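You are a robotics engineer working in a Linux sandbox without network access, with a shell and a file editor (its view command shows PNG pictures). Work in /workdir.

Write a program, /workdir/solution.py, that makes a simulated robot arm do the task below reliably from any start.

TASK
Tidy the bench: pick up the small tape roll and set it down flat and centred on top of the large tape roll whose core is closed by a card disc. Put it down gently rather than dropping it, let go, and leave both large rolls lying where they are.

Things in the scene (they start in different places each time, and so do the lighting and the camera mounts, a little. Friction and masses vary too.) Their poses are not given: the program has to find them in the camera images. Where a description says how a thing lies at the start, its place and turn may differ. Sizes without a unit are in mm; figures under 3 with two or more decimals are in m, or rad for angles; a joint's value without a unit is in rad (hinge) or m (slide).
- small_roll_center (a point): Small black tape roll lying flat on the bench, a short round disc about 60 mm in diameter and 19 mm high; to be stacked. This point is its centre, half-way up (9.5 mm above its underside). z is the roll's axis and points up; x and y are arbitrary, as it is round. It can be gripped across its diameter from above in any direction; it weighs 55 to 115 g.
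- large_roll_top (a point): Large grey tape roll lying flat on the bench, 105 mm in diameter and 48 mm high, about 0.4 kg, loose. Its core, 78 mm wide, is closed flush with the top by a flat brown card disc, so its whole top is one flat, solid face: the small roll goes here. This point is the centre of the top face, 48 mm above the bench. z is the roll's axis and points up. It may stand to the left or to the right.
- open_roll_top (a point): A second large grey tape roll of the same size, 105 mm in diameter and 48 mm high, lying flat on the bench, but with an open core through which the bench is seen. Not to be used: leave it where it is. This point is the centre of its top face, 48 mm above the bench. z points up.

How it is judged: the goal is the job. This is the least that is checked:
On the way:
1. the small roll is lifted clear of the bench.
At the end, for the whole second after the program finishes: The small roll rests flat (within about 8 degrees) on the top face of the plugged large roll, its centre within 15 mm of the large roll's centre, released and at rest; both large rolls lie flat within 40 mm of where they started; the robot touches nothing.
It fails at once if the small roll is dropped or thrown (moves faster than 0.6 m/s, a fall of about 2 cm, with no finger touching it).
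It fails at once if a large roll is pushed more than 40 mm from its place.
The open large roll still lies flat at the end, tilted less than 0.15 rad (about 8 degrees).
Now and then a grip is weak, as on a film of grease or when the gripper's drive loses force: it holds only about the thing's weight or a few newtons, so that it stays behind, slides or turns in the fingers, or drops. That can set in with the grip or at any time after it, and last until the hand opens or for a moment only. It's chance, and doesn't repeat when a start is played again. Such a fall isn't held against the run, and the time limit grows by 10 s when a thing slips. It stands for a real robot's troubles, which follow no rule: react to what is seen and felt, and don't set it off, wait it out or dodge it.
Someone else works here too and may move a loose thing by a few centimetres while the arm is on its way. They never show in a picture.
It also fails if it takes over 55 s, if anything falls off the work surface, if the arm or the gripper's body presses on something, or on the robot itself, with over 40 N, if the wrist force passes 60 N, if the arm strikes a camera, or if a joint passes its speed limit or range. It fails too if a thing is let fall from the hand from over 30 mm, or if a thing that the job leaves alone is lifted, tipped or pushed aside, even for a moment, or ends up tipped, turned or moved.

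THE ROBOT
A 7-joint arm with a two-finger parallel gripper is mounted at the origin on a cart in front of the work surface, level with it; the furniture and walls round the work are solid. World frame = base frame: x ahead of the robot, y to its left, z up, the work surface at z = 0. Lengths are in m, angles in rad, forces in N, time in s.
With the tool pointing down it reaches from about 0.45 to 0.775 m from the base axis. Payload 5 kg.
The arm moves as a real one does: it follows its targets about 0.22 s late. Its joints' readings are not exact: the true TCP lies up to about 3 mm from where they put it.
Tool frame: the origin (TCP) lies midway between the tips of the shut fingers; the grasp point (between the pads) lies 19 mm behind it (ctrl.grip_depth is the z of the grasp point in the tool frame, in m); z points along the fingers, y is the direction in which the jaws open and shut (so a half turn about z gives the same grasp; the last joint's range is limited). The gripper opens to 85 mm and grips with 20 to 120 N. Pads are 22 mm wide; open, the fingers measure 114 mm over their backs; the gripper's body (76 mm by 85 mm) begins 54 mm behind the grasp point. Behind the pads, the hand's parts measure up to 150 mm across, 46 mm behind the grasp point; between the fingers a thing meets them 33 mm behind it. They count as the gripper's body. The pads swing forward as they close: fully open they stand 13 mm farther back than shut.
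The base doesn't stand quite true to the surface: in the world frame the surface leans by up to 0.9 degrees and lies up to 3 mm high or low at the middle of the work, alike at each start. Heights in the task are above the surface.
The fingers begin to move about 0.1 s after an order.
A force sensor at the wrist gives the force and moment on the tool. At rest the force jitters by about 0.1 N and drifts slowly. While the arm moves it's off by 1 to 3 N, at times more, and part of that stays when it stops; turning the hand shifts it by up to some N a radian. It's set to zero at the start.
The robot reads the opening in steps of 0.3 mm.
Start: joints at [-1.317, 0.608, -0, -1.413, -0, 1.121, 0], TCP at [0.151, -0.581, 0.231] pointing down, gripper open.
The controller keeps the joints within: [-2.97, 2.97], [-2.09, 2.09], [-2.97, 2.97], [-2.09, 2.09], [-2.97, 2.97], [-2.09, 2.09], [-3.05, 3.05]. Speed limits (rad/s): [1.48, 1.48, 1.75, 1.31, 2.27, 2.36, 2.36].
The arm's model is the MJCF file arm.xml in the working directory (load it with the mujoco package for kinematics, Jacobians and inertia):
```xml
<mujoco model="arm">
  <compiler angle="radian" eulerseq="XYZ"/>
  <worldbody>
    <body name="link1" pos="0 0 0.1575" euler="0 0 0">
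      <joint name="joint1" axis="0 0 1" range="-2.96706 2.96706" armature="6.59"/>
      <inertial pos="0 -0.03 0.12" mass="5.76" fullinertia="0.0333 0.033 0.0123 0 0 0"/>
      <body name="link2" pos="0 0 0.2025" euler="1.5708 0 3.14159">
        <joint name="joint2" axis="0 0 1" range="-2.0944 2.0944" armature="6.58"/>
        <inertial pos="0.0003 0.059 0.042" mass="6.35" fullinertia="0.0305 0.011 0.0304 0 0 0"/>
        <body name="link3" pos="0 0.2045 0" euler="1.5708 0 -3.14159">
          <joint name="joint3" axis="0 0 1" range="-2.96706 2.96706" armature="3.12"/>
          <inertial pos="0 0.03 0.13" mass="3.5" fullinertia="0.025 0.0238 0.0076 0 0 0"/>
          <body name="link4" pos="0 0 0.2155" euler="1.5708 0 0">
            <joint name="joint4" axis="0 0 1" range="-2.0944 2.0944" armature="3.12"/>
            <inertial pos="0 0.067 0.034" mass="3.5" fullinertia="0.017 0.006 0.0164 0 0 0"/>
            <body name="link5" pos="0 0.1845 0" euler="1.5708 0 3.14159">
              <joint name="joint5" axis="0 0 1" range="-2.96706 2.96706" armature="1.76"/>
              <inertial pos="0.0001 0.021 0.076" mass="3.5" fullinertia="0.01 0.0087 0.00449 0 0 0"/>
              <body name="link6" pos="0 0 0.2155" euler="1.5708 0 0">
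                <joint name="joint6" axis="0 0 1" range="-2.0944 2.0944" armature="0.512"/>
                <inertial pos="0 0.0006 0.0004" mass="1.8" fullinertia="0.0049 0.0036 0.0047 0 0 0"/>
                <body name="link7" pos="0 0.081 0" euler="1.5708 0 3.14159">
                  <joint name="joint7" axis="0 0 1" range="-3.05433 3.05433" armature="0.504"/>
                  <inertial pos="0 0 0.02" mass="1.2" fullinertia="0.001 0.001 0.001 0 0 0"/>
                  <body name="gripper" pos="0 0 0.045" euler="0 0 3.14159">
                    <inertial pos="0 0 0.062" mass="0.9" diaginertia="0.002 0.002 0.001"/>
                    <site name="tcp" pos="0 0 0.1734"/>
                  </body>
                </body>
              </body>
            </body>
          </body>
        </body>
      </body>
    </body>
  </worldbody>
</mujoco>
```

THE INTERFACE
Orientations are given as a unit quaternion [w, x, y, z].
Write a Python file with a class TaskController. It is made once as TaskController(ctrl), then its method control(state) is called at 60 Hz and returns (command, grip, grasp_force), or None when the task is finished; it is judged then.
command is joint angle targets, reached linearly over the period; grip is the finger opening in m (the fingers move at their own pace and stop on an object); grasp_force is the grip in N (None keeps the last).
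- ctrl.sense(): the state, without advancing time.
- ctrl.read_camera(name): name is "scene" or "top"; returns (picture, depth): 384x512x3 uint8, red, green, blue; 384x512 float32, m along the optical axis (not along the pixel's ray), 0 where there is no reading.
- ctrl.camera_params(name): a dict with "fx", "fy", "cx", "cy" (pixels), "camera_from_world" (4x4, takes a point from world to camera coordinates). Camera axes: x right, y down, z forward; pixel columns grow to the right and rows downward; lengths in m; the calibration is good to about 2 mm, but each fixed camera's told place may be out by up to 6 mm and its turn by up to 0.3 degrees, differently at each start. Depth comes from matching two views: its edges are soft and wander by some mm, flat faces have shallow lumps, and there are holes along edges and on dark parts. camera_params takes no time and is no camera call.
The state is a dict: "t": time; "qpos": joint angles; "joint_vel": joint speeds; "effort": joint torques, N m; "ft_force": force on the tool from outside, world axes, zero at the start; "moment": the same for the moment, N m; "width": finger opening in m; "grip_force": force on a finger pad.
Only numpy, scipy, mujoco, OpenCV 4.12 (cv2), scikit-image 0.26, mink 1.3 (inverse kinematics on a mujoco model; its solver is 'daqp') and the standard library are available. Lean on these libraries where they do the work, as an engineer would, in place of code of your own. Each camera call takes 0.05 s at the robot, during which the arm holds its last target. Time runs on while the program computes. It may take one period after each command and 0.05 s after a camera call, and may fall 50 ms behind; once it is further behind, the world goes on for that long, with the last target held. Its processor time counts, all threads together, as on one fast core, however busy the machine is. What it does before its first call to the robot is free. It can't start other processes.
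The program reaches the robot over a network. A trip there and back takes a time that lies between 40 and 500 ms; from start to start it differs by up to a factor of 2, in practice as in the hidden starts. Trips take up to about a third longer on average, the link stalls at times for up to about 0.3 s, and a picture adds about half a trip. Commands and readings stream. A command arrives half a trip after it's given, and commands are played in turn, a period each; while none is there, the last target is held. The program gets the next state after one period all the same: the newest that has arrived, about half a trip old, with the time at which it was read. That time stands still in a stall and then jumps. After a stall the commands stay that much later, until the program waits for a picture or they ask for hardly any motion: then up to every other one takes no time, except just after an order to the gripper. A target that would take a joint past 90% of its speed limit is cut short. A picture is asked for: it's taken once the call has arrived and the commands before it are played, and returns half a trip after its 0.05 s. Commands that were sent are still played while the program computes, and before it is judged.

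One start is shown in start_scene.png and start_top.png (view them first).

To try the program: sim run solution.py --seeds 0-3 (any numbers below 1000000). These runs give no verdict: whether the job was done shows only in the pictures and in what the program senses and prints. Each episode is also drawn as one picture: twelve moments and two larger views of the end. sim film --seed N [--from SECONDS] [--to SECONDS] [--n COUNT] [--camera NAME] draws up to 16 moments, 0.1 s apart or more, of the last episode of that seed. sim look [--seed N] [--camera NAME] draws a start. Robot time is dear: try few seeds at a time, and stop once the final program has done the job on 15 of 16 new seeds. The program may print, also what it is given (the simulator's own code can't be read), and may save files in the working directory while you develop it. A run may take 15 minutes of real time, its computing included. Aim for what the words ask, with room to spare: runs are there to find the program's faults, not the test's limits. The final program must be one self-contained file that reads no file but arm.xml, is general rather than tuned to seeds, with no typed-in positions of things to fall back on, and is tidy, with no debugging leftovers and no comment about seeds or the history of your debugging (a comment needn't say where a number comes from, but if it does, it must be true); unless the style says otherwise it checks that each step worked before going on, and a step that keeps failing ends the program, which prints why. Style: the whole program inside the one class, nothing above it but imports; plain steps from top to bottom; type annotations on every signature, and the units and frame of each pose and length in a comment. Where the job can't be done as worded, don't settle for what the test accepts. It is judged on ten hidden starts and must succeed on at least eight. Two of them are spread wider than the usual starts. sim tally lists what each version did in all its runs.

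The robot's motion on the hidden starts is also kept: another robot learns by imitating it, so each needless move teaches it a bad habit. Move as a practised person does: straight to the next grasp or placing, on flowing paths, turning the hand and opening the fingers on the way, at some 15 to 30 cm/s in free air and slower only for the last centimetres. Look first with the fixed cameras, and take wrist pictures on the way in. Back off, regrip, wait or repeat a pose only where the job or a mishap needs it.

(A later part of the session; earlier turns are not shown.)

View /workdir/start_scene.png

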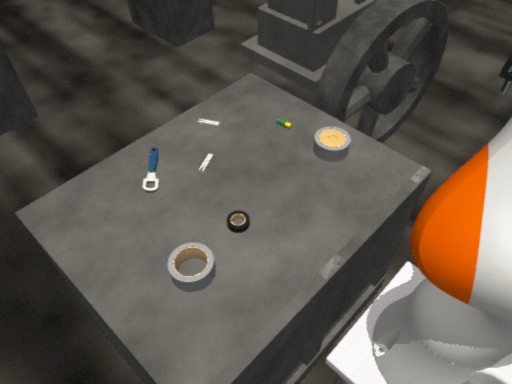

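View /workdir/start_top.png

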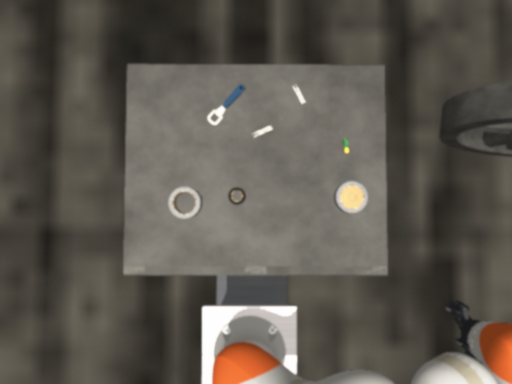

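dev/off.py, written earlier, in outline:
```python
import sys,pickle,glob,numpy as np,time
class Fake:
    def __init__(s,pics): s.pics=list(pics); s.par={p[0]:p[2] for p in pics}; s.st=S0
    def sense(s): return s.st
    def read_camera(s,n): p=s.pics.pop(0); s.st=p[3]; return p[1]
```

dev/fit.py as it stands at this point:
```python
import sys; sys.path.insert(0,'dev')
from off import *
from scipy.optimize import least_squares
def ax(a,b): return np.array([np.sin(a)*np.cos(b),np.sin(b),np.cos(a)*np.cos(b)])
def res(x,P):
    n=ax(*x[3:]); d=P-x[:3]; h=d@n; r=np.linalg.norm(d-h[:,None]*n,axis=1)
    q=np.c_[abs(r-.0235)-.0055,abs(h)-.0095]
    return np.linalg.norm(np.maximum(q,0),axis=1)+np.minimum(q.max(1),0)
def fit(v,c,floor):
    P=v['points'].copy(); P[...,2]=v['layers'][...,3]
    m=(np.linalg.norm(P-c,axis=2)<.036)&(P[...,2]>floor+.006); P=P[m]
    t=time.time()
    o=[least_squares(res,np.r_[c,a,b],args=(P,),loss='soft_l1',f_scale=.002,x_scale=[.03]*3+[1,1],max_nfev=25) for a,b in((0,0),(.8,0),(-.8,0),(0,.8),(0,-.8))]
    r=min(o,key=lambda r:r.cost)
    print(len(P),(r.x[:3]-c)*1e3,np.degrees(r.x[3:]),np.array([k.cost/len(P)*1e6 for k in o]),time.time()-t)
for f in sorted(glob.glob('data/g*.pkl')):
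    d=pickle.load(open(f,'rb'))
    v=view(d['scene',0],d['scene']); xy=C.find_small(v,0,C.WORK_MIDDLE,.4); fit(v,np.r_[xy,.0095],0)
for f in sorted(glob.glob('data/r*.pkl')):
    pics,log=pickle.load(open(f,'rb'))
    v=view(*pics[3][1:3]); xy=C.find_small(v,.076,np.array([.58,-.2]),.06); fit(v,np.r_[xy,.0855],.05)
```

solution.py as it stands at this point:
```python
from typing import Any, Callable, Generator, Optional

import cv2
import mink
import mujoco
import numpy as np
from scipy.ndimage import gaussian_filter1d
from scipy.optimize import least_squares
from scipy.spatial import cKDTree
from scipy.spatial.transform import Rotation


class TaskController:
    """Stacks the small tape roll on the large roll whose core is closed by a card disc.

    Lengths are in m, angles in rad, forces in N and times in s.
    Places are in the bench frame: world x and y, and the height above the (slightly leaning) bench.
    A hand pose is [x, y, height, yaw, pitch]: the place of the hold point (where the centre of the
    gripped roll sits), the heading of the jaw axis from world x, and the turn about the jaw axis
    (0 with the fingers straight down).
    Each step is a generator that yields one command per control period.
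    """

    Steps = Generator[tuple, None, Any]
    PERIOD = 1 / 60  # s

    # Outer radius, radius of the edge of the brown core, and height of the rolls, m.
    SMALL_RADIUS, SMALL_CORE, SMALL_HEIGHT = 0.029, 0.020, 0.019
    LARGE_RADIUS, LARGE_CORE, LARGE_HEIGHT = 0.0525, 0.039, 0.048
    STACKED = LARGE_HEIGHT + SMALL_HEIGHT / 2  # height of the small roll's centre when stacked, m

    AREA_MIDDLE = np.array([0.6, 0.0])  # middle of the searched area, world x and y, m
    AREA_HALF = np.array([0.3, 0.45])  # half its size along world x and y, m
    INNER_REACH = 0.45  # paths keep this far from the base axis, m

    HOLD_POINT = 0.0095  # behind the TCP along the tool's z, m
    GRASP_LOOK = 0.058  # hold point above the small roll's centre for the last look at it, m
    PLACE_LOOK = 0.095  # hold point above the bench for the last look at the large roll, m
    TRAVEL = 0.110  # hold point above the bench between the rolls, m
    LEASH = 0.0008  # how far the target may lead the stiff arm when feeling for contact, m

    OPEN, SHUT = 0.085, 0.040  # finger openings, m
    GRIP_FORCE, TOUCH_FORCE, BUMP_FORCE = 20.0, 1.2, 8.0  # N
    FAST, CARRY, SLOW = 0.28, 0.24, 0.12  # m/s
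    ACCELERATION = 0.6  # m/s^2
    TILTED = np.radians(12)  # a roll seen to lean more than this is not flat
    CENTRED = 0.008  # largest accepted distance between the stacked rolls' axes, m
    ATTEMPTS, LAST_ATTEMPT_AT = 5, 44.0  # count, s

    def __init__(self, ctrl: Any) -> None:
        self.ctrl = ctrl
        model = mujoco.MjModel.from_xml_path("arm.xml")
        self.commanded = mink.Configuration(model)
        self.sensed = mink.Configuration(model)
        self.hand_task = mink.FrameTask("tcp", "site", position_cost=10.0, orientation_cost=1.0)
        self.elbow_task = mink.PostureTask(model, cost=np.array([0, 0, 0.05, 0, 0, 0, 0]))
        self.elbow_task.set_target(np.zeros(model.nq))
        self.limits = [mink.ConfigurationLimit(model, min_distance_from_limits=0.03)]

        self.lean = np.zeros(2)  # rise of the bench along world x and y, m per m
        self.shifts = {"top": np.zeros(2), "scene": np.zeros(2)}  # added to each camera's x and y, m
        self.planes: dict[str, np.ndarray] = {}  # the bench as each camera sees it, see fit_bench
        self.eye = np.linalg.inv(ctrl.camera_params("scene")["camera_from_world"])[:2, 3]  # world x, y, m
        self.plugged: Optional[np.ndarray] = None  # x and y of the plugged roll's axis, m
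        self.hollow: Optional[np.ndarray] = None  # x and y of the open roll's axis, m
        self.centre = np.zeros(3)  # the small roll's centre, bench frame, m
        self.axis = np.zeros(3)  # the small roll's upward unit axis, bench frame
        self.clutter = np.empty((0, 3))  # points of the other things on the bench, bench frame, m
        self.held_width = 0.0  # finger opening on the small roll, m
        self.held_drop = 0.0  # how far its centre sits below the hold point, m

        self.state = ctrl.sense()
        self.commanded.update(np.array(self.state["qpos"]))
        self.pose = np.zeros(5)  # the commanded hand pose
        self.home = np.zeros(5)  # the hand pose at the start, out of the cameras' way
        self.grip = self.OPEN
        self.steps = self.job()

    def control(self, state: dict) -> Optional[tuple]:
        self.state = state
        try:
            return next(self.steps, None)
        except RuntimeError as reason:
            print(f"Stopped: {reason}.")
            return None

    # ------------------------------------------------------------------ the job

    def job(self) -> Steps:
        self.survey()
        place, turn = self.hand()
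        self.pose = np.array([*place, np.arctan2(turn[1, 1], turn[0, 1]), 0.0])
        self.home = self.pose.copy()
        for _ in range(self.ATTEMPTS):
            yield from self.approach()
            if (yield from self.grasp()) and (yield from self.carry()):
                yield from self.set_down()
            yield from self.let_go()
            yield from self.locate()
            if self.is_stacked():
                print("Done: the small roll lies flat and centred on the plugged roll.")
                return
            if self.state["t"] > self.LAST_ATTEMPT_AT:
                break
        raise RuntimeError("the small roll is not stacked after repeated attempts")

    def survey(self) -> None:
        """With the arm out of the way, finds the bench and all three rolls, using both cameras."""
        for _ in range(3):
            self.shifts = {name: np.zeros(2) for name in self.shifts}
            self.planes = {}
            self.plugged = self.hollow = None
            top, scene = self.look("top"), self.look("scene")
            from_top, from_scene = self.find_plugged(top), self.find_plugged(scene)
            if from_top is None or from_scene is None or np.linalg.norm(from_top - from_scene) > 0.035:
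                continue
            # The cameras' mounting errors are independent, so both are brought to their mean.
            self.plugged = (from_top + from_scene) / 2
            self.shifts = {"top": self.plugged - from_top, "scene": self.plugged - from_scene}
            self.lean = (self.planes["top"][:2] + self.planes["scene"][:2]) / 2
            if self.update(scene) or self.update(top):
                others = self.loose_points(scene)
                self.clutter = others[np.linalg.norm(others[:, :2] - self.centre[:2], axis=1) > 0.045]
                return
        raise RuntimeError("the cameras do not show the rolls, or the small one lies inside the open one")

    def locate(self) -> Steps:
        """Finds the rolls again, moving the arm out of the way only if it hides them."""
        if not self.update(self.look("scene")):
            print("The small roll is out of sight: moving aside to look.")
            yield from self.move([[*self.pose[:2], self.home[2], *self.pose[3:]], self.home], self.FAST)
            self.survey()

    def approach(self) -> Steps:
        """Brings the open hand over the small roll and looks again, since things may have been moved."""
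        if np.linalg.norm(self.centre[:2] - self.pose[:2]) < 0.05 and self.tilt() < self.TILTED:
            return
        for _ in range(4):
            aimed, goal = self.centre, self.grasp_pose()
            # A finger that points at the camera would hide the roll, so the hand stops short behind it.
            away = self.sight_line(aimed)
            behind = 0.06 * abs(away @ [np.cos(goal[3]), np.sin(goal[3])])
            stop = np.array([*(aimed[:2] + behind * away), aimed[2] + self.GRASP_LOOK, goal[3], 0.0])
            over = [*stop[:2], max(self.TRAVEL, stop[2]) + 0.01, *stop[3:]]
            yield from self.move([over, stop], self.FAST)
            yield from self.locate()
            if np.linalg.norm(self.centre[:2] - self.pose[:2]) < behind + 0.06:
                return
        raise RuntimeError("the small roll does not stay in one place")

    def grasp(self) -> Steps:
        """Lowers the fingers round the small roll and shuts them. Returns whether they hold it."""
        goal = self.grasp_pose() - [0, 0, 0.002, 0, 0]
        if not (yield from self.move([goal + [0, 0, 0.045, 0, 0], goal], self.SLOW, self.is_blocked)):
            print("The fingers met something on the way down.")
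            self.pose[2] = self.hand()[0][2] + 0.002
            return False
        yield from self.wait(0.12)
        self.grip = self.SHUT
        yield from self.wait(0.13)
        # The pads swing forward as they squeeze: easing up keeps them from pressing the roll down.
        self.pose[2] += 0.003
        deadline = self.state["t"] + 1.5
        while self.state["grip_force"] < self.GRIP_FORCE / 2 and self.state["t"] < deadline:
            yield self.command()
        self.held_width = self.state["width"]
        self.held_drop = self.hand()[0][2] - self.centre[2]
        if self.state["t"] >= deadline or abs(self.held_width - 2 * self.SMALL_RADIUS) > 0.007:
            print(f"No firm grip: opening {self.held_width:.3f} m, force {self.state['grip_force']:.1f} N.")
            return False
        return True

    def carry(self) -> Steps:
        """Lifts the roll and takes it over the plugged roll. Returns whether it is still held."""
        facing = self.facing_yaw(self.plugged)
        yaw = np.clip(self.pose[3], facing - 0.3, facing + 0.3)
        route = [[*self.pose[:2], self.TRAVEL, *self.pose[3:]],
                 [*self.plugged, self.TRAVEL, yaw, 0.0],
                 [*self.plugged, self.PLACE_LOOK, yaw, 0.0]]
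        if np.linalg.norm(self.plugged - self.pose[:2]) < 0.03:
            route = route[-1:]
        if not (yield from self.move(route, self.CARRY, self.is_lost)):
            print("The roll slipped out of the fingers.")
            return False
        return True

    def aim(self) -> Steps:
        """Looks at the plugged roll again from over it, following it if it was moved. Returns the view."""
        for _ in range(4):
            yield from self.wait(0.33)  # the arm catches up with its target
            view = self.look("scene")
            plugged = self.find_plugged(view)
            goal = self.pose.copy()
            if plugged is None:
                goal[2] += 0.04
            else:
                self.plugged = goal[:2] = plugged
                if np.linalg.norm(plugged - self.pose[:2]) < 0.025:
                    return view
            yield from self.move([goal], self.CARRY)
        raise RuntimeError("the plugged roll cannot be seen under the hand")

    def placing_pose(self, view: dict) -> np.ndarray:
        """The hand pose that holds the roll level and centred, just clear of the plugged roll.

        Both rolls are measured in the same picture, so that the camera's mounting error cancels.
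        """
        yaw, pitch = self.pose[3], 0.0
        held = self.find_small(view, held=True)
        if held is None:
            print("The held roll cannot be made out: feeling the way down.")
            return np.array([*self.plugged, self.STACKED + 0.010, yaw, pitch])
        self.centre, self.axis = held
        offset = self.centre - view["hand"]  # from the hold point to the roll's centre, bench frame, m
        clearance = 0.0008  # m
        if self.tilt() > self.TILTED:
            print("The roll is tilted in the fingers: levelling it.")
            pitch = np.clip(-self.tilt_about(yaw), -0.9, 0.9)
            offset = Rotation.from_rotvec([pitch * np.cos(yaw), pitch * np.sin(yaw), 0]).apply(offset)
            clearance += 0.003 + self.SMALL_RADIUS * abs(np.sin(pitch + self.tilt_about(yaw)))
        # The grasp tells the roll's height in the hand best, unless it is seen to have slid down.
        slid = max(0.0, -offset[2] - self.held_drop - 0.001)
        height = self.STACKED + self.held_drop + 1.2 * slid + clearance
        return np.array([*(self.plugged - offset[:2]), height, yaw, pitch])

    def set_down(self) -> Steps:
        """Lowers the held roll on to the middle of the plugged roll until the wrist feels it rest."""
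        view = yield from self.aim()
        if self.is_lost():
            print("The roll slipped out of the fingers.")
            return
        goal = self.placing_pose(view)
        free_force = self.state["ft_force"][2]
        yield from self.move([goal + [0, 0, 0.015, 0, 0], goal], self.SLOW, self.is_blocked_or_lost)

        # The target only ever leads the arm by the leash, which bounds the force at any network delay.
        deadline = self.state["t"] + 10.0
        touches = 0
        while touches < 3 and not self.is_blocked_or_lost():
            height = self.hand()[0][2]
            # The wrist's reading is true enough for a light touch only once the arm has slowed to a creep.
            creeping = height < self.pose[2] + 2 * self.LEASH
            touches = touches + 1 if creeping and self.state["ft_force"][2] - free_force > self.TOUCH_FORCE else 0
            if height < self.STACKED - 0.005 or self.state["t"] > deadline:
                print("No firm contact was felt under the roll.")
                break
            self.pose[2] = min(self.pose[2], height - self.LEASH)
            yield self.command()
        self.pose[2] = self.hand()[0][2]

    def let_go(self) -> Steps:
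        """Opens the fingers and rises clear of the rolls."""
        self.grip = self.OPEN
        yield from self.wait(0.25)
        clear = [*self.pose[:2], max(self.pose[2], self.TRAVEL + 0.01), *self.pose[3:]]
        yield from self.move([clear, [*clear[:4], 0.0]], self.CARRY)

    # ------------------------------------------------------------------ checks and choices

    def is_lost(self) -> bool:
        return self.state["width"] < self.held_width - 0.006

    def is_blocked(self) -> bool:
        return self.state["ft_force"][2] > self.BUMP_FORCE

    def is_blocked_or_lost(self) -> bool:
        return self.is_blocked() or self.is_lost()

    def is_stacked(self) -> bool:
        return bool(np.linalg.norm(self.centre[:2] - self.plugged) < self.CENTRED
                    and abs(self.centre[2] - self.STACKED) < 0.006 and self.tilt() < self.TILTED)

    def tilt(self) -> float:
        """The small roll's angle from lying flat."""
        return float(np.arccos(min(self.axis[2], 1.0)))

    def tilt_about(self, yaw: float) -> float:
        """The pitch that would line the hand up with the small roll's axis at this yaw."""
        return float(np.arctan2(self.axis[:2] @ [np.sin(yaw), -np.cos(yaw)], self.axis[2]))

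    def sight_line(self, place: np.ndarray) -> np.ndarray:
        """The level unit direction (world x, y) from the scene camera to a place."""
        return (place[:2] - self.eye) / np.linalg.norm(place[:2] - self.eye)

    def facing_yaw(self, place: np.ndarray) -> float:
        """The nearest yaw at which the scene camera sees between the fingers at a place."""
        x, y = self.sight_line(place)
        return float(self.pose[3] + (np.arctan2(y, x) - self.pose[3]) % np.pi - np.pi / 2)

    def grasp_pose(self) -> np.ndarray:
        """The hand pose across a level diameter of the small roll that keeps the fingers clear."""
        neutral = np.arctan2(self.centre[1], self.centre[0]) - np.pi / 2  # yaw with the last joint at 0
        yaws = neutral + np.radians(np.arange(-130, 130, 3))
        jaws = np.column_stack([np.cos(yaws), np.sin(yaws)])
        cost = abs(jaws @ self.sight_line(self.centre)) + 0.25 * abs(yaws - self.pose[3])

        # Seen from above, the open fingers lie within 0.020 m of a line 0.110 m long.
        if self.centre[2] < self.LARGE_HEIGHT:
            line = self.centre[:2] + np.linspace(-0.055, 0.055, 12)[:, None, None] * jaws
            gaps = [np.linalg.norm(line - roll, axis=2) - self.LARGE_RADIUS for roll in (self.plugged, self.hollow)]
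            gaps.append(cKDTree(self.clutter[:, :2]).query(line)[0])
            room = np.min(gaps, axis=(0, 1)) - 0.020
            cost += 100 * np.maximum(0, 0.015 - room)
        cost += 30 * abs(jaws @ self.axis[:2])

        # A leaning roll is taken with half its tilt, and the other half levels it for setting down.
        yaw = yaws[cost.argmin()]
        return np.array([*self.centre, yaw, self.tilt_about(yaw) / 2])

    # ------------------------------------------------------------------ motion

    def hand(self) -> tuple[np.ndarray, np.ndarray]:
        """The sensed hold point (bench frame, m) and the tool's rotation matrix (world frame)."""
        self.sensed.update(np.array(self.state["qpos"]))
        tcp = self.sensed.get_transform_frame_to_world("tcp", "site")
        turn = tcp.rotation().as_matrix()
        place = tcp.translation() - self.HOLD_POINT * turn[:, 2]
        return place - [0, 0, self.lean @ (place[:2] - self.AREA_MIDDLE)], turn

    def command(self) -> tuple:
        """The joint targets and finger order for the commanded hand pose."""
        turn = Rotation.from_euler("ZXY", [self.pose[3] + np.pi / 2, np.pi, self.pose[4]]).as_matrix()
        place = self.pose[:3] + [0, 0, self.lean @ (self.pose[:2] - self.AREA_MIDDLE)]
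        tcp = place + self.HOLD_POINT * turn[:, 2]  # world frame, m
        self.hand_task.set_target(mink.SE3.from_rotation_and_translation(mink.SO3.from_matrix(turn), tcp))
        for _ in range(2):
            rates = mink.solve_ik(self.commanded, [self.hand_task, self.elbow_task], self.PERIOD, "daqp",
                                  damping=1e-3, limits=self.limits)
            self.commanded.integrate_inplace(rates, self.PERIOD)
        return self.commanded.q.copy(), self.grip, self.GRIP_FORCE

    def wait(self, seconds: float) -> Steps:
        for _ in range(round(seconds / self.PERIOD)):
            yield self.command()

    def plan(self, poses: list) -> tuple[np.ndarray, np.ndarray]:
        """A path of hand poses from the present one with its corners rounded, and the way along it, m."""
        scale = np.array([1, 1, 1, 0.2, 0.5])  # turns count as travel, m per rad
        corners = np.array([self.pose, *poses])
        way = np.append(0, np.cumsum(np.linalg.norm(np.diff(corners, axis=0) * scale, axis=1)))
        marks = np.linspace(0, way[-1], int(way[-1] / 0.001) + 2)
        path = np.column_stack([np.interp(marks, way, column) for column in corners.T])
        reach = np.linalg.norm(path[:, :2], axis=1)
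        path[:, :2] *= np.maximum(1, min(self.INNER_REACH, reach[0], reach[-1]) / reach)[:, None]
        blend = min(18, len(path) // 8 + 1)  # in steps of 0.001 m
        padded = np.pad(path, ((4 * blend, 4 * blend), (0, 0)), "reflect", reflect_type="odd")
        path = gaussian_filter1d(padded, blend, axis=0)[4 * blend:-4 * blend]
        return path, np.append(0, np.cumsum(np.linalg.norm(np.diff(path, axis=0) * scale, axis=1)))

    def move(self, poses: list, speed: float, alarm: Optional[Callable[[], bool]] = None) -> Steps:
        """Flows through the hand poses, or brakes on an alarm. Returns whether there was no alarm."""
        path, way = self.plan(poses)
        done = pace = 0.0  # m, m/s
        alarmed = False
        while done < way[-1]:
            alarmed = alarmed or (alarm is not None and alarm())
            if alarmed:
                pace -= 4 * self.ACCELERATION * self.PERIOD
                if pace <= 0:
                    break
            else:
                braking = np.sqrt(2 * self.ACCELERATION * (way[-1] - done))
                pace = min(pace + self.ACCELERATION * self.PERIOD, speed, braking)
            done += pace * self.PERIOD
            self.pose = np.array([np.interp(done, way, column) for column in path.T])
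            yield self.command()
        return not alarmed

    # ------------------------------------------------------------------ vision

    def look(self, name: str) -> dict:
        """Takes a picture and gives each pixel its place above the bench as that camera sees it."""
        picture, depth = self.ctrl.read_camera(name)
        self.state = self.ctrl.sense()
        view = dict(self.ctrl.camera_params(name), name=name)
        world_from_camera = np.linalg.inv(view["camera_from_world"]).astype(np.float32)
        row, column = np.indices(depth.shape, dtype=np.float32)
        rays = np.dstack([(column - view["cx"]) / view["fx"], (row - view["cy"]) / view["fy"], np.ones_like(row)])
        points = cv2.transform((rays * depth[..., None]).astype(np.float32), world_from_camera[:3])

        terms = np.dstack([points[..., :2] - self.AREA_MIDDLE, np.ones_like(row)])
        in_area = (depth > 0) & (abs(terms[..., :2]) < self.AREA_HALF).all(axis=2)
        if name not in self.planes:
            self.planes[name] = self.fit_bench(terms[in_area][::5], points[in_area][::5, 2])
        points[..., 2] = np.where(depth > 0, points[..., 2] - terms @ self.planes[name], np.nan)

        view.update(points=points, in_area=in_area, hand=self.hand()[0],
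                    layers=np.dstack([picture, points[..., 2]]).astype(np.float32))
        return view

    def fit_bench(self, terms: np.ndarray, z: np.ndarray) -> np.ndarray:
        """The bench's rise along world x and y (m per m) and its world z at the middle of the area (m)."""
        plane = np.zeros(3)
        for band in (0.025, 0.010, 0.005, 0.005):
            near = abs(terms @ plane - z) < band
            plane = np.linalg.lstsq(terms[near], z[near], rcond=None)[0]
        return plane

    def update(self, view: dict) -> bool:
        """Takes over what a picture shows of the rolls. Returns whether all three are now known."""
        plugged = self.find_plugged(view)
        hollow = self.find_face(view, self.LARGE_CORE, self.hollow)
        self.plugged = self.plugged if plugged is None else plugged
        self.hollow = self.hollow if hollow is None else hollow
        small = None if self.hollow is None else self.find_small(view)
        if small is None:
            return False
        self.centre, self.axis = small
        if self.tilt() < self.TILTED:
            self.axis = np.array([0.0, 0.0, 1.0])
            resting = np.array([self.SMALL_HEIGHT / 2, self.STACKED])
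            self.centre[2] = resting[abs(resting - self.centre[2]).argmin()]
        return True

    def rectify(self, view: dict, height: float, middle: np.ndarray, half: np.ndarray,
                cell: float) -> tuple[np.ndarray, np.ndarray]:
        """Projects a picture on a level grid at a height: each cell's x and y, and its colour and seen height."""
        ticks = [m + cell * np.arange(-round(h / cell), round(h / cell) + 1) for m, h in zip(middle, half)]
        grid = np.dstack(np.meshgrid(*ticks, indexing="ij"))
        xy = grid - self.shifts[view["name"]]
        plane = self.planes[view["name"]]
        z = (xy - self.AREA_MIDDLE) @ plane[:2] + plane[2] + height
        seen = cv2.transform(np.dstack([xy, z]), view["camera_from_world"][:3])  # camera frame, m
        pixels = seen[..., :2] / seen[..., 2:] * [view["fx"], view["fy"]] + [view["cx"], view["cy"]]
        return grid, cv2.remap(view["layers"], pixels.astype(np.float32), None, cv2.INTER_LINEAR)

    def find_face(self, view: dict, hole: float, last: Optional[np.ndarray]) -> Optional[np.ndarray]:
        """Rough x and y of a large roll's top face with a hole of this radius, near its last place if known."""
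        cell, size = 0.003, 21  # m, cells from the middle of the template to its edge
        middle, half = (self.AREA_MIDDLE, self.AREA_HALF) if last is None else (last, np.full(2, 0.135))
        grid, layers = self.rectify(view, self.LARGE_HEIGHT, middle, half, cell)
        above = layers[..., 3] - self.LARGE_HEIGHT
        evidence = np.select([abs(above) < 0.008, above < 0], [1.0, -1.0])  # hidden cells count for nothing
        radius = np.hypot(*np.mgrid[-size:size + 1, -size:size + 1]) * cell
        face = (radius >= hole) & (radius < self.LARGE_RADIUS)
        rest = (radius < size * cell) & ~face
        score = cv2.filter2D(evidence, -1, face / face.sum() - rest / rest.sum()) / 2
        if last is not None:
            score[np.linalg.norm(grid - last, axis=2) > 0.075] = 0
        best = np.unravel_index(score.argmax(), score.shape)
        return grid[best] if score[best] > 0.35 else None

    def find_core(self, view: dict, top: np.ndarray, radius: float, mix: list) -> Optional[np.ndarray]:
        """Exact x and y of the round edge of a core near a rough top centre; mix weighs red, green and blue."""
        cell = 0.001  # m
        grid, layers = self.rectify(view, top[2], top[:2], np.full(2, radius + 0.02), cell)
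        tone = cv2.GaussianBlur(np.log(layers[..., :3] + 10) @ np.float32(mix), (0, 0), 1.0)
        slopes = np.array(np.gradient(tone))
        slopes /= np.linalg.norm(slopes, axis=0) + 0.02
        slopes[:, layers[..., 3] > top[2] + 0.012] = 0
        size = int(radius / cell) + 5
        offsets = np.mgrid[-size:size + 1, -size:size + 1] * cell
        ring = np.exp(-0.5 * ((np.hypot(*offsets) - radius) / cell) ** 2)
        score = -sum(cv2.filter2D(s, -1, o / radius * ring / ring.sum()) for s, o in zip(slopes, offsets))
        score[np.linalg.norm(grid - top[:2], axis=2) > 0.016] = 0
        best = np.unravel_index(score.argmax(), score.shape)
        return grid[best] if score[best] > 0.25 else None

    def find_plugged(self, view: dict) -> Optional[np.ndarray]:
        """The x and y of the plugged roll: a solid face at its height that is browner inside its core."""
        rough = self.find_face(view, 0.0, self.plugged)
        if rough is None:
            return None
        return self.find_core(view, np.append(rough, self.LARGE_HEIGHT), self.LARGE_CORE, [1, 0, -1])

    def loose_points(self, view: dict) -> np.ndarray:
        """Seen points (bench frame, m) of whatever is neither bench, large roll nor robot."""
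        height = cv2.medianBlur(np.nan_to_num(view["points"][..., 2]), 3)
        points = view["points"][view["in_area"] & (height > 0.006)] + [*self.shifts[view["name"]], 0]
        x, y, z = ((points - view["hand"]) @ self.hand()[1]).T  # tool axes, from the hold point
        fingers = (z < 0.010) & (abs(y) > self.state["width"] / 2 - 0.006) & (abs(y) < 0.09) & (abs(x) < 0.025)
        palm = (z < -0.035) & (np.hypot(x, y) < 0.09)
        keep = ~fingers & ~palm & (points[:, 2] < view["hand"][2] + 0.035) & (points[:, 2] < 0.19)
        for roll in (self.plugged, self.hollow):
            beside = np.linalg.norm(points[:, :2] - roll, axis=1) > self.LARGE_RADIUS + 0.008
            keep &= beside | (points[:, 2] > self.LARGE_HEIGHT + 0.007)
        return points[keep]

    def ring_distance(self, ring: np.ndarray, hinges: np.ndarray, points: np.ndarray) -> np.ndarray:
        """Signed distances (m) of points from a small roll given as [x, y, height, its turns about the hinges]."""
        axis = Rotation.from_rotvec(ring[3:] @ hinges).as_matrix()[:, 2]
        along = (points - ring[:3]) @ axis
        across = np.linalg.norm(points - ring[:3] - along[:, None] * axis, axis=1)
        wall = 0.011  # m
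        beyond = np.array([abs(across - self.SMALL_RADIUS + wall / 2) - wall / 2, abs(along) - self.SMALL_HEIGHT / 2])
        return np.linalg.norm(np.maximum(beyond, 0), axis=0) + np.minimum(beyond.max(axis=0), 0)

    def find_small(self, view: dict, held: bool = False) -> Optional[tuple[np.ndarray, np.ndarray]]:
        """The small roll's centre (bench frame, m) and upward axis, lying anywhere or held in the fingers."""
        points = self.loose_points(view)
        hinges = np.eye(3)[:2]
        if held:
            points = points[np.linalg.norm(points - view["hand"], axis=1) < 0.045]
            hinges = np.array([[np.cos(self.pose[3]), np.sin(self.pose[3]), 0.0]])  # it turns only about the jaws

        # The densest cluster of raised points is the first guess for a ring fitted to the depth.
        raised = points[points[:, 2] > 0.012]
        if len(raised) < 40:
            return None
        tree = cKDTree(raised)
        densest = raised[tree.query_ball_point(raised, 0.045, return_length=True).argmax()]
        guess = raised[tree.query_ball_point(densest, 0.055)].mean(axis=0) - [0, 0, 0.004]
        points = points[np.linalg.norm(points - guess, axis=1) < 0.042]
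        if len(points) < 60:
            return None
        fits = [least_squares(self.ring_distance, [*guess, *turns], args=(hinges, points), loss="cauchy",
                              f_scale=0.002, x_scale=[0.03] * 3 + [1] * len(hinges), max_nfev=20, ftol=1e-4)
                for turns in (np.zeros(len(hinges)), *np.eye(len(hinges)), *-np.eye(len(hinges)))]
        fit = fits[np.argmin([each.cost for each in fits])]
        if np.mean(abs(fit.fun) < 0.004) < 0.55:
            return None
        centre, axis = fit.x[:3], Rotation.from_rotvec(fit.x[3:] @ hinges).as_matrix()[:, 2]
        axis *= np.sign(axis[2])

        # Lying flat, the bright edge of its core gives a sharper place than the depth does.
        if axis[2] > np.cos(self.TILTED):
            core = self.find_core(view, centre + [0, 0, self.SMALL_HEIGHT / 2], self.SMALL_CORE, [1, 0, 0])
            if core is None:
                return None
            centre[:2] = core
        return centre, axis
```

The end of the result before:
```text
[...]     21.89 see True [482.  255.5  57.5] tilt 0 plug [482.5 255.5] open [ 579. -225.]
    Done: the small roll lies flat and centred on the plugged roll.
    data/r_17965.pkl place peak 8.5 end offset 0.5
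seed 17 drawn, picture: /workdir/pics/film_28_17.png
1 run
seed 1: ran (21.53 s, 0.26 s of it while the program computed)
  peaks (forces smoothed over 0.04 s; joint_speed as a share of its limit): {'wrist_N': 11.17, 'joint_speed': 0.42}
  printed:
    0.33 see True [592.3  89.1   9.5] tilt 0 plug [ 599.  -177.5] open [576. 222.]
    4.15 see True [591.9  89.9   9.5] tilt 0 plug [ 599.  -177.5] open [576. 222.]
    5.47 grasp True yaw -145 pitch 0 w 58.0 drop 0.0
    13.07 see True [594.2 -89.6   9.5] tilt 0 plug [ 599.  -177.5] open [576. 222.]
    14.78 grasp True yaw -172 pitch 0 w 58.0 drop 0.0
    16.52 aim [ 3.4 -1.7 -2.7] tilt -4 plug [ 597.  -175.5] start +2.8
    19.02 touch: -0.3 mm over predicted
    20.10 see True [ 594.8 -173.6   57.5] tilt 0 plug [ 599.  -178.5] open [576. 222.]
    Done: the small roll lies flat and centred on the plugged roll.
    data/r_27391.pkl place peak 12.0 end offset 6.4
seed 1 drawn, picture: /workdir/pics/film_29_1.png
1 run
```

```bash
cd /workdir; cat > dev/rad.py <<'E'
import sys; sys.path.insert(0,'dev')
import off; from off import *
np.set_printoptions(precision=2,suppress=True,linewidth=200)
ns={}; exec(src.replace("return grid[best] if score[best] > 0.25 else None","self.sc=score[best]; return grid[best]"),ns); T=ns['TaskController']
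RL=np.arange(.037,.0431,.001); RS=np.arange(.018,.0231,.001); L=[];S=[];H=[];D=[]
for f in sorted(glob.glob('data/r*.pkl')):
    pics,log=pickle.load(open(f,'rb')); C=T(Fake(pics)); C.survey(); C.ctrl.pics=[pics[1]]+C.ctrl.pics; v=C.look('scene')
    def sc(p,r,m): x=C.find_core(v,p,r,m); return C.sc
    L.append([sc(np.r_[C.plugged,.048],r,[1,0,-1]) for r in RL]); S.append([sc(np.r_[C.centre[:2],.019],r,[1,0,0]) for r in RS])
    h=[C.find_small(v)[0][2]-.0095]; p0=C.plugged
    C.look('scene'); v=C.look('scene'); e=C.sight_line(p0)
    D.append([(C.find_core(v,np.r_[p0,.048],r,[1,0,-1])-p0)@e*1e3 for r in RL])
    while C.ctrl.pics: v=C.look('scene')
    h.append(C.find_small(v)[0][2]-.0575); H.append(h)
print(RL*1e3,np.mean(L,0)); print('bias',np.mean(D,0),np.std(D,0)); print(RS*1e3,np.mean(S,0)); print(np.mean(H,0)*1e3,np.std(H,0)*1e3)
E
python3 dev/rad.py
```

```text
[37. 38. 39. 40. 41. 42. 43.] [0.74 0.77 0.78 0.77 0.73 0.67 0.58]
bias [-0.66 -0.27  0.33  0.37  0.52  1.08  1.99] [1.43 1.46 1.01 0.97 0.77 1.28 1.37]
[18. 19. 20. 21. 22. 23.] [0.59 0.8  0.87 0.89 0.87 0.8 ]
[-0.81 -2.05] [0.63 0.75]
```

```bash
cd /workdir; python3 - <<'E'
s=open('solution.py').read()
def R(a,b):
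    global s
    assert s.count(a)==1,a
    s=s.replace(a,b)
R("0.029, 0.020, 0.019","0.029, 0.021, 0.019")
R("""        if self.tilt() < self.TILTED:
            self.axis = np.array([0.0, 0.0, 1.0])
            resting = np.array([self.SMALL_HEIGHT / 2, self.STACKED])
            self.centre[2] = resting[abs(resting - self.centre[2]).argmin()]
        return True
""","""        if self.tilt() < self.TILTED:
            self.axis = np.array([0.0, 0.0, 1.0])
            self.centre[2] = self.resting_height(self.centre[2])
        return True
""")
R("""    def tilt_about(self""",'''    def resting_height(self, seen: float) -> float:
        """The height (m) of the flat small roll's centre on the bench or on a large roll, whichever fits."""
        return self.STACKED if seen > self.LARGE_HEIGHT * 0.7 else self.SMALL_HEIGHT / 2

    def tilt_about(self''')
R("""        centre, axis = fit.x[:3], Rotation.from_rotvec(fit.x[3:] @ hinges).as_matrix()[:, 2]
""","""        centre = fit.x[:3] + [0, 0, 0.0012]  # soft depth edges make the narrow ring look a little low
        axis = Rotation.from_rotvec(fit.x[3:] @ hinges).as_matrix()[:, 2]
""")
R("""            core = self.find_core(view, centre + [0, 0, self.SMALL_HEIGHT / 2], self.SMALL_CORE, [1, 0, 0])
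""","""            expected = view["hand"][2] - self.held_drop if held else self.resting_height(centre[2])
            top = (expected if abs(expected - centre[2]) < 0.004 else centre[2]) + self.SMALL_HEIGHT / 2
            core = self.find_core(view, np.append(centre[:2], top), self.SMALL_CORE, [1, 0, 0])
""")
R("max(0.0, -offset[2] - self.held_drop - 0.001)","max(0.0, -offset[2] - self.held_drop)")
R("""        if rough is None:
            return None
        return self.find_core(view, np.append(rough, self.LARGE_HEIGHT), self.LARGE_CORE, [1, 0, -1])
""","""        if rough is None:
            return None
        found = self.find_core(view, np.append(rough, self.LARGE_HEIGHT), self.LARGE_CORE, [1, 0, -1])
        if found is not None and self.plugged is not None and np.linalg.norm(found - self.plugged) < 0.004:
            return self.plugged  # not moved, and the earlier view was the clearer one
        return found
""")
open('solution.py','w').write(s)
E
python3 dev/off.py data/r*.pkl | grep -E "False|None"; sed -n 70,330p solution.py; sim run dev/wrap.py --seeds 20-27
```

```text
        self.held_drop = 0.0  # how far its centre sits below the hold point, m

        self.state = ctrl.sense()
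        self.commanded.update(np.array(self.state["qpos"]))
        self.pose = np.zeros(5)  # the commanded hand pose
        self.home = np.zeros(5)  # the hand pose at the start, out of the cameras' way
        self.grip = self.OPEN
        self.steps = self.job()

    def control(self, state: dict) -> Optional[tuple]:
        self.state = state
        try:
            return next(self.steps, None)
        except RuntimeError as reason:
            print(f"Stopped: {reason}.")
            return None

    # ------------------------------------------------------------------ the job

    def job(self) -> Steps:
        self.survey()
        place, turn = self.hand()
        self.pose = np.array([*place, np.arctan2(turn[1, 1], turn[0, 1]), 0.0])
        self.home = self.pose.copy()
        for _ in range(self.ATTEMPTS):
            yield from self.approach()
            if (yield from self.grasp()) and (yield from self.carry()):
                yield from self.set_down()
            yield from self.let_go()
            yield from self.locate()
            if self.is_stacked():
                print("Done: the small roll lies flat and centred on the plugged roll.")
                return
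            if self.state["t"] > self.LAST_ATTEMPT_AT:
                break
        raise RuntimeError("the small roll is not stacked after repeated attempts")

    def survey(self) -> None:
        """With the arm out of the way, finds the bench and all three rolls, using both cameras."""
        for _ in range(3):
            self.shifts = {name: np.zeros(2) for name in self.shifts}
            self.planes = {}
            self.plugged = self.hollow = None
            top, scene = self.look("top"), self.look("scene")
            from_top, from_scene = self.find_plugged(top), self.find_plugged(scene)
            if from_top is None or from_scene is None or np.linalg.norm(from_top - from_scene) > 0.035:
                continue
            # The cameras' mounting errors are independent, so both are brought to their mean.
            self.plugged = (from_top + from_scene) / 2
            self.shifts = {"top": self.plugged - from_top, "scene": self.plugged - from_scene}
            self.lean = (self.planes["top"][:2] + self.planes["scene"][:2]) / 2
            if self.update(scene) or self.update(top):
                others = self.loose_points(scene)
                self.clutter = others[np.linalg.norm(others[:, :2] - self.centre[:2], axis=1) > 0.045]
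                return
        raise RuntimeError("the cameras do not show the rolls, or the small one lies inside the open one")

    def locate(self) -> Steps:
        """Finds the rolls again, moving the arm out of the way only if it hides them."""
        if not self.update(self.look("scene")):
            print("The small roll is out of sight: moving aside to look.")
            yield from self.move([[*self.pose[:2], self.home[2], *self.pose[3:]], self.home], self.FAST)
            self.survey()

    def approach(self) -> Steps:
        """Brings the open hand over the small roll and looks again, since things may have been moved."""
        if np.linalg.norm(self.centre[:2] - self.pose[:2]) < 0.05 and self.tilt() < self.TILTED:
            return
        for _ in range(4):
            aimed, goal = self.centre, self.grasp_pose()
            # A finger that points at the camera would hide the roll, so the hand stops short behind it.
            away = self.sight_line(aimed)
            behind = 0.06 * abs(away @ [np.cos(goal[3]), np.sin(goal[3])])
            stop = np.array([*(aimed[:2] + behind * away), aimed[2] + self.GRASP_LOOK, goal[3], 0.0])
            over = [*stop[:2], max(self.TRAVEL, stop[2]) + 0.01, *stop[3:]]
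            yield from self.move([over, stop], self.FAST)
            yield from self.locate()
            if np.linalg.norm(self.centre[:2] - self.pose[:2]) < behind + 0.06:
                return
        raise RuntimeError("the small roll does not stay in one place")

    def grasp(self) -> Steps:
        """Lowers the fingers round the small roll and shuts them. Returns whether they hold it."""
        goal = self.grasp_pose() - [0, 0, 0.002, 0, 0]
        if not (yield from self.move([goal + [0, 0, 0.045, 0, 0], goal], self.SLOW, self.is_blocked)):
            print("The fingers met something on the way down.")
            self.pose[2] = self.hand()[0][2] + 0.002
            return False
        yield from self.wait(0.12)
        self.grip = self.SHUT
        yield from self.wait(0.13)
        # The pads swing forward as they squeeze: easing up keeps them from pressing the roll down.
        self.pose[2] += 0.003
        deadline = self.state["t"] + 1.5
        while self.state["grip_force"] < self.GRIP_FORCE / 2 and self.state["t"] < deadline:
            yield self.command()
        self.held_width = self.state["width"]
        self.held_drop = self.hand()[0][2] - self.centre[2]
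        if self.state["t"] >= deadline or abs(self.held_width - 2 * self.SMALL_RADIUS) > 0.007:
            print(f"No firm grip: opening {self.held_width:.3f} m, force {self.state['grip_force']:.1f} N.")
            return False
        return True

    def carry(self) -> Steps:
        """Lifts the roll and takes it over the plugged roll. Returns whether it is still held."""
        facing = self.facing_yaw(self.plugged)
        yaw = np.clip(self.pose[3], facing - 0.3, facing + 0.3)
        route = [[*self.pose[:2], self.TRAVEL, *self.pose[3:]],
                 [*self.plugged, self.TRAVEL, yaw, 0.0],
                 [*self.plugged, self.PLACE_LOOK, yaw, 0.0]]
        if np.linalg.norm(self.plugged - self.pose[:2]) < 0.03:
            route = route[-1:]
        if not (yield from self.move(route, self.CARRY, self.is_lost)):
            print("The roll slipped out of the fingers.")
            return False
        return True

    def aim(self) -> Steps:
        """Looks at the plugged roll again from over it, following it if it was moved. Returns the view."""
        for _ in range(4):
            yield from self.wait(0.33)  # the arm catches up with its target
            view = self.look("scene")
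            plugged = self.find_plugged(view)
            goal = self.pose.copy()
            if plugged is None:
                goal[2] += 0.04
            else:
                self.plugged = goal[:2] = plugged
                if np.linalg.norm(plugged - self.pose[:2]) < 0.025:
                    return view
            yield from self.move([goal], self.CARRY)
        raise RuntimeError("the plugged roll cannot be seen under the hand")

    def placing_pose(self, view: dict) -> np.ndarray:
        """The hand pose that holds the roll level and centred, just clear of the plugged roll.

        Both rolls are measured in the same picture, so that the camera's mounting error cancels.
        """
        yaw, pitch = self.pose[3], 0.0
        held = self.find_small(view, held=True)
        if held is None:
            print("The held roll cannot be made out: feeling the way down.")
            return np.array([*self.plugged, self.STACKED + 0.010, yaw, pitch])
        self.centre, self.axis = held
        offset = self.centre - view["hand"]  # from the hold point to the roll's centre, bench frame, m
        clearance = 0.0008  # m
        if self.tilt() > self.TILTED:
            print("The roll is tilted in the fingers: levelling it.")
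            pitch = np.clip(-self.tilt_about(yaw), -0.9, 0.9)
            offset = Rotation.from_rotvec([pitch * np.cos(yaw), pitch * np.sin(yaw), 0]).apply(offset)
            clearance += 0.003 + self.SMALL_RADIUS * abs(np.sin(pitch + self.tilt_about(yaw)))
        # The grasp tells the roll's height in the hand best, unless it is seen to have slid down.
        slid = max(0.0, -offset[2] - self.held_drop)
        height = self.STACKED + self.held_drop + 1.2 * slid + clearance
        return np.array([*(self.plugged - offset[:2]), height, yaw, pitch])

    def set_down(self) -> Steps:
        """Lowers the held roll on to the middle of the plugged roll until the wrist feels it rest."""
        view = yield from self.aim()
        if self.is_lost():
            print("The roll slipped out of the fingers.")
            return
        goal = self.placing_pose(view)
        free_force = self.state["ft_force"][2]
        yield from self.move([goal + [0, 0, 0.015, 0, 0], goal], self.SLOW, self.is_blocked_or_lost)

        # The target only ever leads the arm by the leash, which bounds the force at any network delay.
        deadline = self.state["t"] + 10.0
        touches = 0
        while touches < 3 and not self.is_blocked_or_lost():
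            height = self.hand()[0][2]
            # The wrist's reading is true enough for a light touch only once the arm has slowed to a creep.
            creeping = height < self.pose[2] + 2 * self.LEASH
            touches = touches + 1 if creeping and self.state["ft_force"][2] - free_force > self.TOUCH_FORCE else 0
            if height < self.STACKED - 0.005 or self.state["t"] > deadline:
                print("No firm contact was felt under the roll.")
                break
            self.pose[2] = min(self.pose[2], height - self.LEASH)
            yield self.command()
        self.pose[2] = self.hand()[0][2]

    def let_go(self) -> Steps:
        """Opens the fingers and rises clear of the rolls."""
        self.grip = self.OPEN
        yield from self.wait(0.25)
        clear = [*self.pose[:2], max(self.pose[2], self.TRAVEL + 0.01), *self.pose[3:]]
        yield from self.move([clear, [*clear[:4], 0.0]], self.CARRY)

    # ------------------------------------------------------------------ checks and choices

    def is_lost(self) -> bool:
        return self.state["width"] < self.held_width - 0.006

    def is_blocked(self) -> bool:
        return self.state["ft_force"][2] > self.BUMP_FORCE

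    def is_blocked_or_lost(self) -> bool:
        return self.is_blocked() or self.is_lost()

    def is_stacked(self) -> bool:
        return bool(np.linalg.norm(self.centre[:2] - self.plugged) < self.CENTRED
                    and abs(self.centre[2] - self.STACKED) < 0.006 and self.tilt() < self.TILTED)

    def tilt(self) -> float:
        """The small roll's angle from lying flat."""
        return float(np.arccos(min(self.axis[2], 1.0)))

    def resting_height(self, seen: float) -> float:
        """The height (m) of the flat small roll's centre on the bench or on a large roll, whichever fits."""
        return self.STACKED if seen > self.LARGE_HEIGHT * 0.7 else self.SMALL_HEIGHT / 2

    def tilt_about(self, yaw: float) -> float:
        """The pitch that would line the hand up with the small roll's axis at this yaw."""
        return float(np.arctan2(self.axis[:2] @ [np.sin(yaw), -np.cos(yaw)], self.axis[2]))

    def sight_line(self, place: np.ndarray) -> np.ndarray:
        """The level unit direction (world x, y) from the scene camera to a place."""
        return (place[:2] - self.eye) / np.linalg.norm(place[:2] - self.eye)

    def facing_yaw(self, place: np.ndarray) -> float:
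        """The nearest yaw at which the scene camera sees between the fingers at a place."""
        x, y = self.sight_line(place)
        return float(self.pose[3] + (np.arctan2(y, x) - self.pose[3]) % np.pi - np.pi / 2)

    def grasp_pose(self) -> np.ndarray:
        """The hand pose across a level diameter of the small roll that keeps the fingers clear."""
        neutral = np.arctan2(self.centre[1], self.centre[0]) - np.pi / 2  # yaw with the last joint at 0
        yaws = neutral + np.radians(np.arange(-130, 130, 3))
        jaws = np.column_stack([np.cos(yaws), np.sin(yaws)])
        cost = abs(jaws @ self.sight_line(self.centre)) + 0.25 * abs(yaws - self.pose[3])

        # Seen from above, the open fingers lie within 0.020 m of a line 0.110 m long.
        if self.centre[2] < self.LARGE_HEIGHT:
            line = self.centre[:2] + np.linspace(-0.055, 0.055, 12)[:, None, None] * jaws
            gaps = [np.linalg.norm(line - roll, axis=2) - self.LARGE_RADIUS for roll in (self.plugged, self.hollow)]
            gaps.append(cKDTree(self.clutter[:, :2]).query(line)[0])
            room = np.min(gaps, axis=(0, 1)) - 0.020
            cost += 100 * np.maximum(0, 0.015 - room)
        cost += 30 * abs(jaws @ self.axis[:2])

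        # A leaning roll is taken with half its tilt, and the other half levels it for setting down.
        yaw = yaws[cost.argmin()]
        return np.array([*self.centre, yaw, self.tilt_about(yaw) / 2])

    # ------------------------------------------------------------------ motion

    def hand(self) -> tuple[np.ndarray, np.ndarray]:
        """The sensed hold point (bench frame, m) and the tool's rotation matrix (world frame)."""
        self.sensed.update(np.array(self.state["qpos"]))
        tcp = self.sensed.get_transform_frame_to_world("tcp", "site")
        turn = tcp.rotation().as_matrix()
        place = tcp.translation() - self.HOLD_POINT * turn[:, 2]
        return place - [0, 0, self.lean @ (place[:2] - self.AREA_MIDDLE)], turn

    def command(self) -> tuple:
        """The joint targets and finger order for the commanded hand pose."""
        turn = Rotation.from_euler("ZXY", [self.pose[3] + np.pi / 2, np.pi, self.pose[4]]).as_matrix()
        place = self.pose[:3] + [0, 0, self.lean @ (self.pose[:2] - self.AREA_MIDDLE)]
        tcp = place + self.HOLD_POINT * turn[:, 2]  # world frame, m
        self.hand_task.set_target(mink.SE3.from_rotation_and_translation(mink.SO3.from_matrix(turn), tcp))
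        for _ in range(2):
seed 20: ran (11.37 s, 0.21 s of it while the program computed)
  peaks (forces smoothed over 0.04 s; joint_speed as a share of its limit): {'wrist_N': 4.91, 'joint_speed': 0.56}; upsets: ['small_roll was moved 26 mm at 2.9 s']
  printed:
    0.33 see True [492.5  35.    9.5] tilt 0 plug [621. 112.] open [ 552. -219.]
    3.94 see True [471.2  50.6   9.5] tilt 0 plug [621. 112.] open [ 552. -219.]
    5.31 grasp True yaw -136 pitch 0 w 58.2 drop -0.1
    7.31 aim [-5.4 -5.3  0.1] tilt 2 plug [621. 112.] start +0.8
    8.79 touch: 0.2 mm over predicted
    9.96 see True [621.1 112.5  57.5] tilt 0 plug [621. 112.] open [ 552. -219.]
    Done: the small roll lies flat and centred on the plugged roll.
    data/r_45791.pkl place peak 2.6 end offset 0.5
seed 21: ran (12.13 s, 0.21 s of it while the program computed)
  peaks (forces smoothed over 0.04 s; joint_speed as a share of its limit): {'wrist_N': 13.77, 'joint_speed': 0.41}
  printed:
    0.38 see True [552.6  21.7   9.5] tilt 0 plug [549.  181.5] open [ 606. -207.]
    4.06 see True [552.3  22.5   9.5] tilt 0 plug [549.  181.5] open [ 603. -207.]
    5.31 grasp True yaw -134 pitch 0 w 57.7 drop 0.1
    7.28 aim [ 4.5  1.9 -0.1] tilt 1 plug [549.  181.5] start +0.8
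    9.38 touch: -1.1 mm over predicted
    10.69 see True [547.7 182.9  57.5] tilt 0 plug [549.  181.5] open [ 603. -207.]
    Done: the small roll lies flat and centred on the plugged roll.
    data/r_53541.pkl place peak 14.9 end offset 1.9
seed 22: ran (12.24 s, 0.22 s of it while the program computed)
  peaks (forces smoothed over 0.04 s; joint_speed as a share of its limit): {'wrist_N': 29.18, 'joint_speed': 0.42}
  printed:
    0.44 see True [484.6 -31.2   9.5] tilt 0 plug [465.  298.5] open [ 489. -174.]
    3.75 see True [484.9 -30.8   9.5] tilt 0 plug [465.  298.5] open [ 489. -174.]
    5.03 grasp True yaw -140 pitch 0 w 58.0 drop -1.3
    7.77 aim [ 0.1 -5.2  3.5] tilt -1 plug [465.  298.5] start +0.8
    9.66 touch: -0.6 mm over predicted
    10.79 see True [463.4 301.6  57.5] tilt 0 plug [465.  298.5] open [ 489. -177.]
    Done: the small roll lies flat and centred on the plugged roll.
    data/r_37730.pkl place peak 17.3 end offset 3.4
seed 23: ran (12.92 s, 0.22 s of it while the program computed)
  peaks (forces smoothed over 0.04 s; joint_speed as a share of its limit): {'wrist_N': 13.25, 'joint_speed': 0.42}; upsets: ['small_roll was moved 27 mm at 3.2 s']
  printed:
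    0.47 see True [553.3 106.3   9.5] tilt 0 plug [ 610.5 -137. ] open [543. 279.]
    4.39 see True [573.2 123.5   9.5] tilt 0 plug [ 610.5 -137. ] open [543. 279.]
    5.80 grasp True yaw -124 pitch 0 w 58.0 drop 0.2
    8.31 aim [-2.3  0.  -0.3] tilt -3 plug [ 610.5 -137. ] start +0.9
    10.18 touch: -0.3 mm over predicted
    11.45 see True [ 610.9 -137.5   57.5] tilt 0 plug [ 610.5 -137. ] open [543. 279.]
    Done: the small roll lies flat and centred on the plugged roll.
    data/r_68156.pkl place peak 13.8 end offset 0.7
seed 24: ran (12.35 s, 0.15 s of it while the program computed)
  peaks (forces smoothed over 0.04 s; joint_speed as a share of its limit): {'wrist_N': 4.35, 'joint_speed': 0.41}; upsets: ['small_roll was moved 35 mm at 2.5 s']
  printed:
    0.41 see True [490.  -57.2   9.5] tilt 0 plug [ 509.5 -278. ] open [549. 201.]
    3.62 see True [458.8 -71.5   9.5] tilt 0 plug [ 509.5 -278. ] open [549. 201.]
    5.00 grasp True yaw -145 pitch 0 w 58.0 drop -0.1
    7.33 aim [ 0.1  2.9 -1.5] tilt 1 plug [ 509.5 -278. ] start +2.7
    9.81 touch: -0.3 mm over predicted
    10.93 see True [ 508.7 -277.6   57.5] tilt 0 plug [ 509.5 -278. ] open [549. 201.]
    Done: the small roll lies flat and centred on the plugged roll.
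    data/r_16314.pkl place peak 1.9 end offset 0.9
seed 25: ran (11.01 s, 0.22 s of it while the program computed)
  peaks (forces smoothed over 0.04 s; joint_speed as a share of its limit): {'wrist_N': 16.03, 'joint_speed': 0.38}
  printed:
    0.38 see True [ 518.  -210.     9.5] tilt 0 plug [ 544.  -328.5] open [555. 198.]
    3.21 see True [ 518.2 -210.     9.5] tilt 0 plug [ 544.  -328.5] open [555. 201.]
    4.46 grasp True yaw -146 pitch 0 w 58.0 drop -0.0
    6.24 aim [-6.5 -2.9 -0.5] tilt -1 plug [ 544.  -328.5] start +1.5
    8.28 touch: -0.3 mm over predicted
    9.59 see True [ 543.7 -328.1   57.5] tilt 0 plug [ 544.  -328.5] open [555. 201.]
    Done: the small roll lies flat and centred on the plugged roll.
    data/r_60291.pkl place peak 16.5 end offset 0.5
seed 26: ran (11.59 s, 0.17 s of it while the program computed)
  peaks (forces smoothed over 0.04 s; joint_speed as a share of its limit): {'wrist_N': 6.01, 'joint_speed': 0.46}
  printed:
    0.46 see True [419.4 -51.5   9.5] tilt 0 plug [480.  258.5] open [ 576. -231.]
    3.63 see True [419.2 -50.6   9.5] tilt 0 plug [480.  258.5] open [ 576. -231.]
    4.88 grasp True yaw -146 pitch 0 w 57.7 drop 0.1
    7.53 aim [1.3 0.2 0.4] tilt 1 plug [480.  258.5] start +0.8
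    9.01 touch: 0.5 mm over predicted
    10.13 see True [479.9 259.3  57.5] tilt 0 plug [480.  258.5] open [ 573. -231.]
    Done: the small roll lies flat and centred on the plugged roll.
    data/r_32585.pkl place peak 1.5 end offset 0.8
seed 27: ran (11.43 s, 0.15 s of it while the program computed)
  peaks (forces smoothed over 0.04 s; joint_speed as a share of its limit): {'wrist_N': 12.51, 'joint_speed': 0.35}; upsets: ['small_roll was moved 32 mm at 2.4 s']
  printed:
    0.33 see True [ 590.2 -141.8    9.5] tilt 0 plug [ 486.  -289.5] open [630. 249.]
    3.52 see True [ 563.3 -123.7    9.5] tilt 0 plug [ 486.  -289.5] open [630. 249.]
    4.87 grasp True yaw -142 pitch 0 w 58.0 drop -1.3
    6.93 aim [3.9 2.1 3. ] tilt -1 plug [ 486.  -289.5] start +0.8
    8.94 touch: -1.0 mm over predicted
    10.03 see True [ 483.7 -288.7   57.5] tilt 0 plug [ 486.  -289.5] open [630. 249.]
    Done: the small roll lies flat and centred on the plugged roll.
    data/r_65690.pkl place peak 13.5 end offset 2.4
seed 20 drawn, picture: /workdir/pics/film_37_20.png
seed 21 drawn, picture: /workdir/pics/film_37_21.png
seed 22 drawn, picture: /workdir/pics/film_37_22.png
seed 23 drawn, picture: /workdir/pics/film_37_23.png
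seed 24 drawn, picture: /workdir/pics/film_37_24.png
seed 25 drawn, picture: /workdir/pics/film_37_25.png
seed 26 drawn, picture: /workdir/pics/film_37_26.png
seed 27 drawn, picture: /workdir/pics/film_37_27.png
8 run
```

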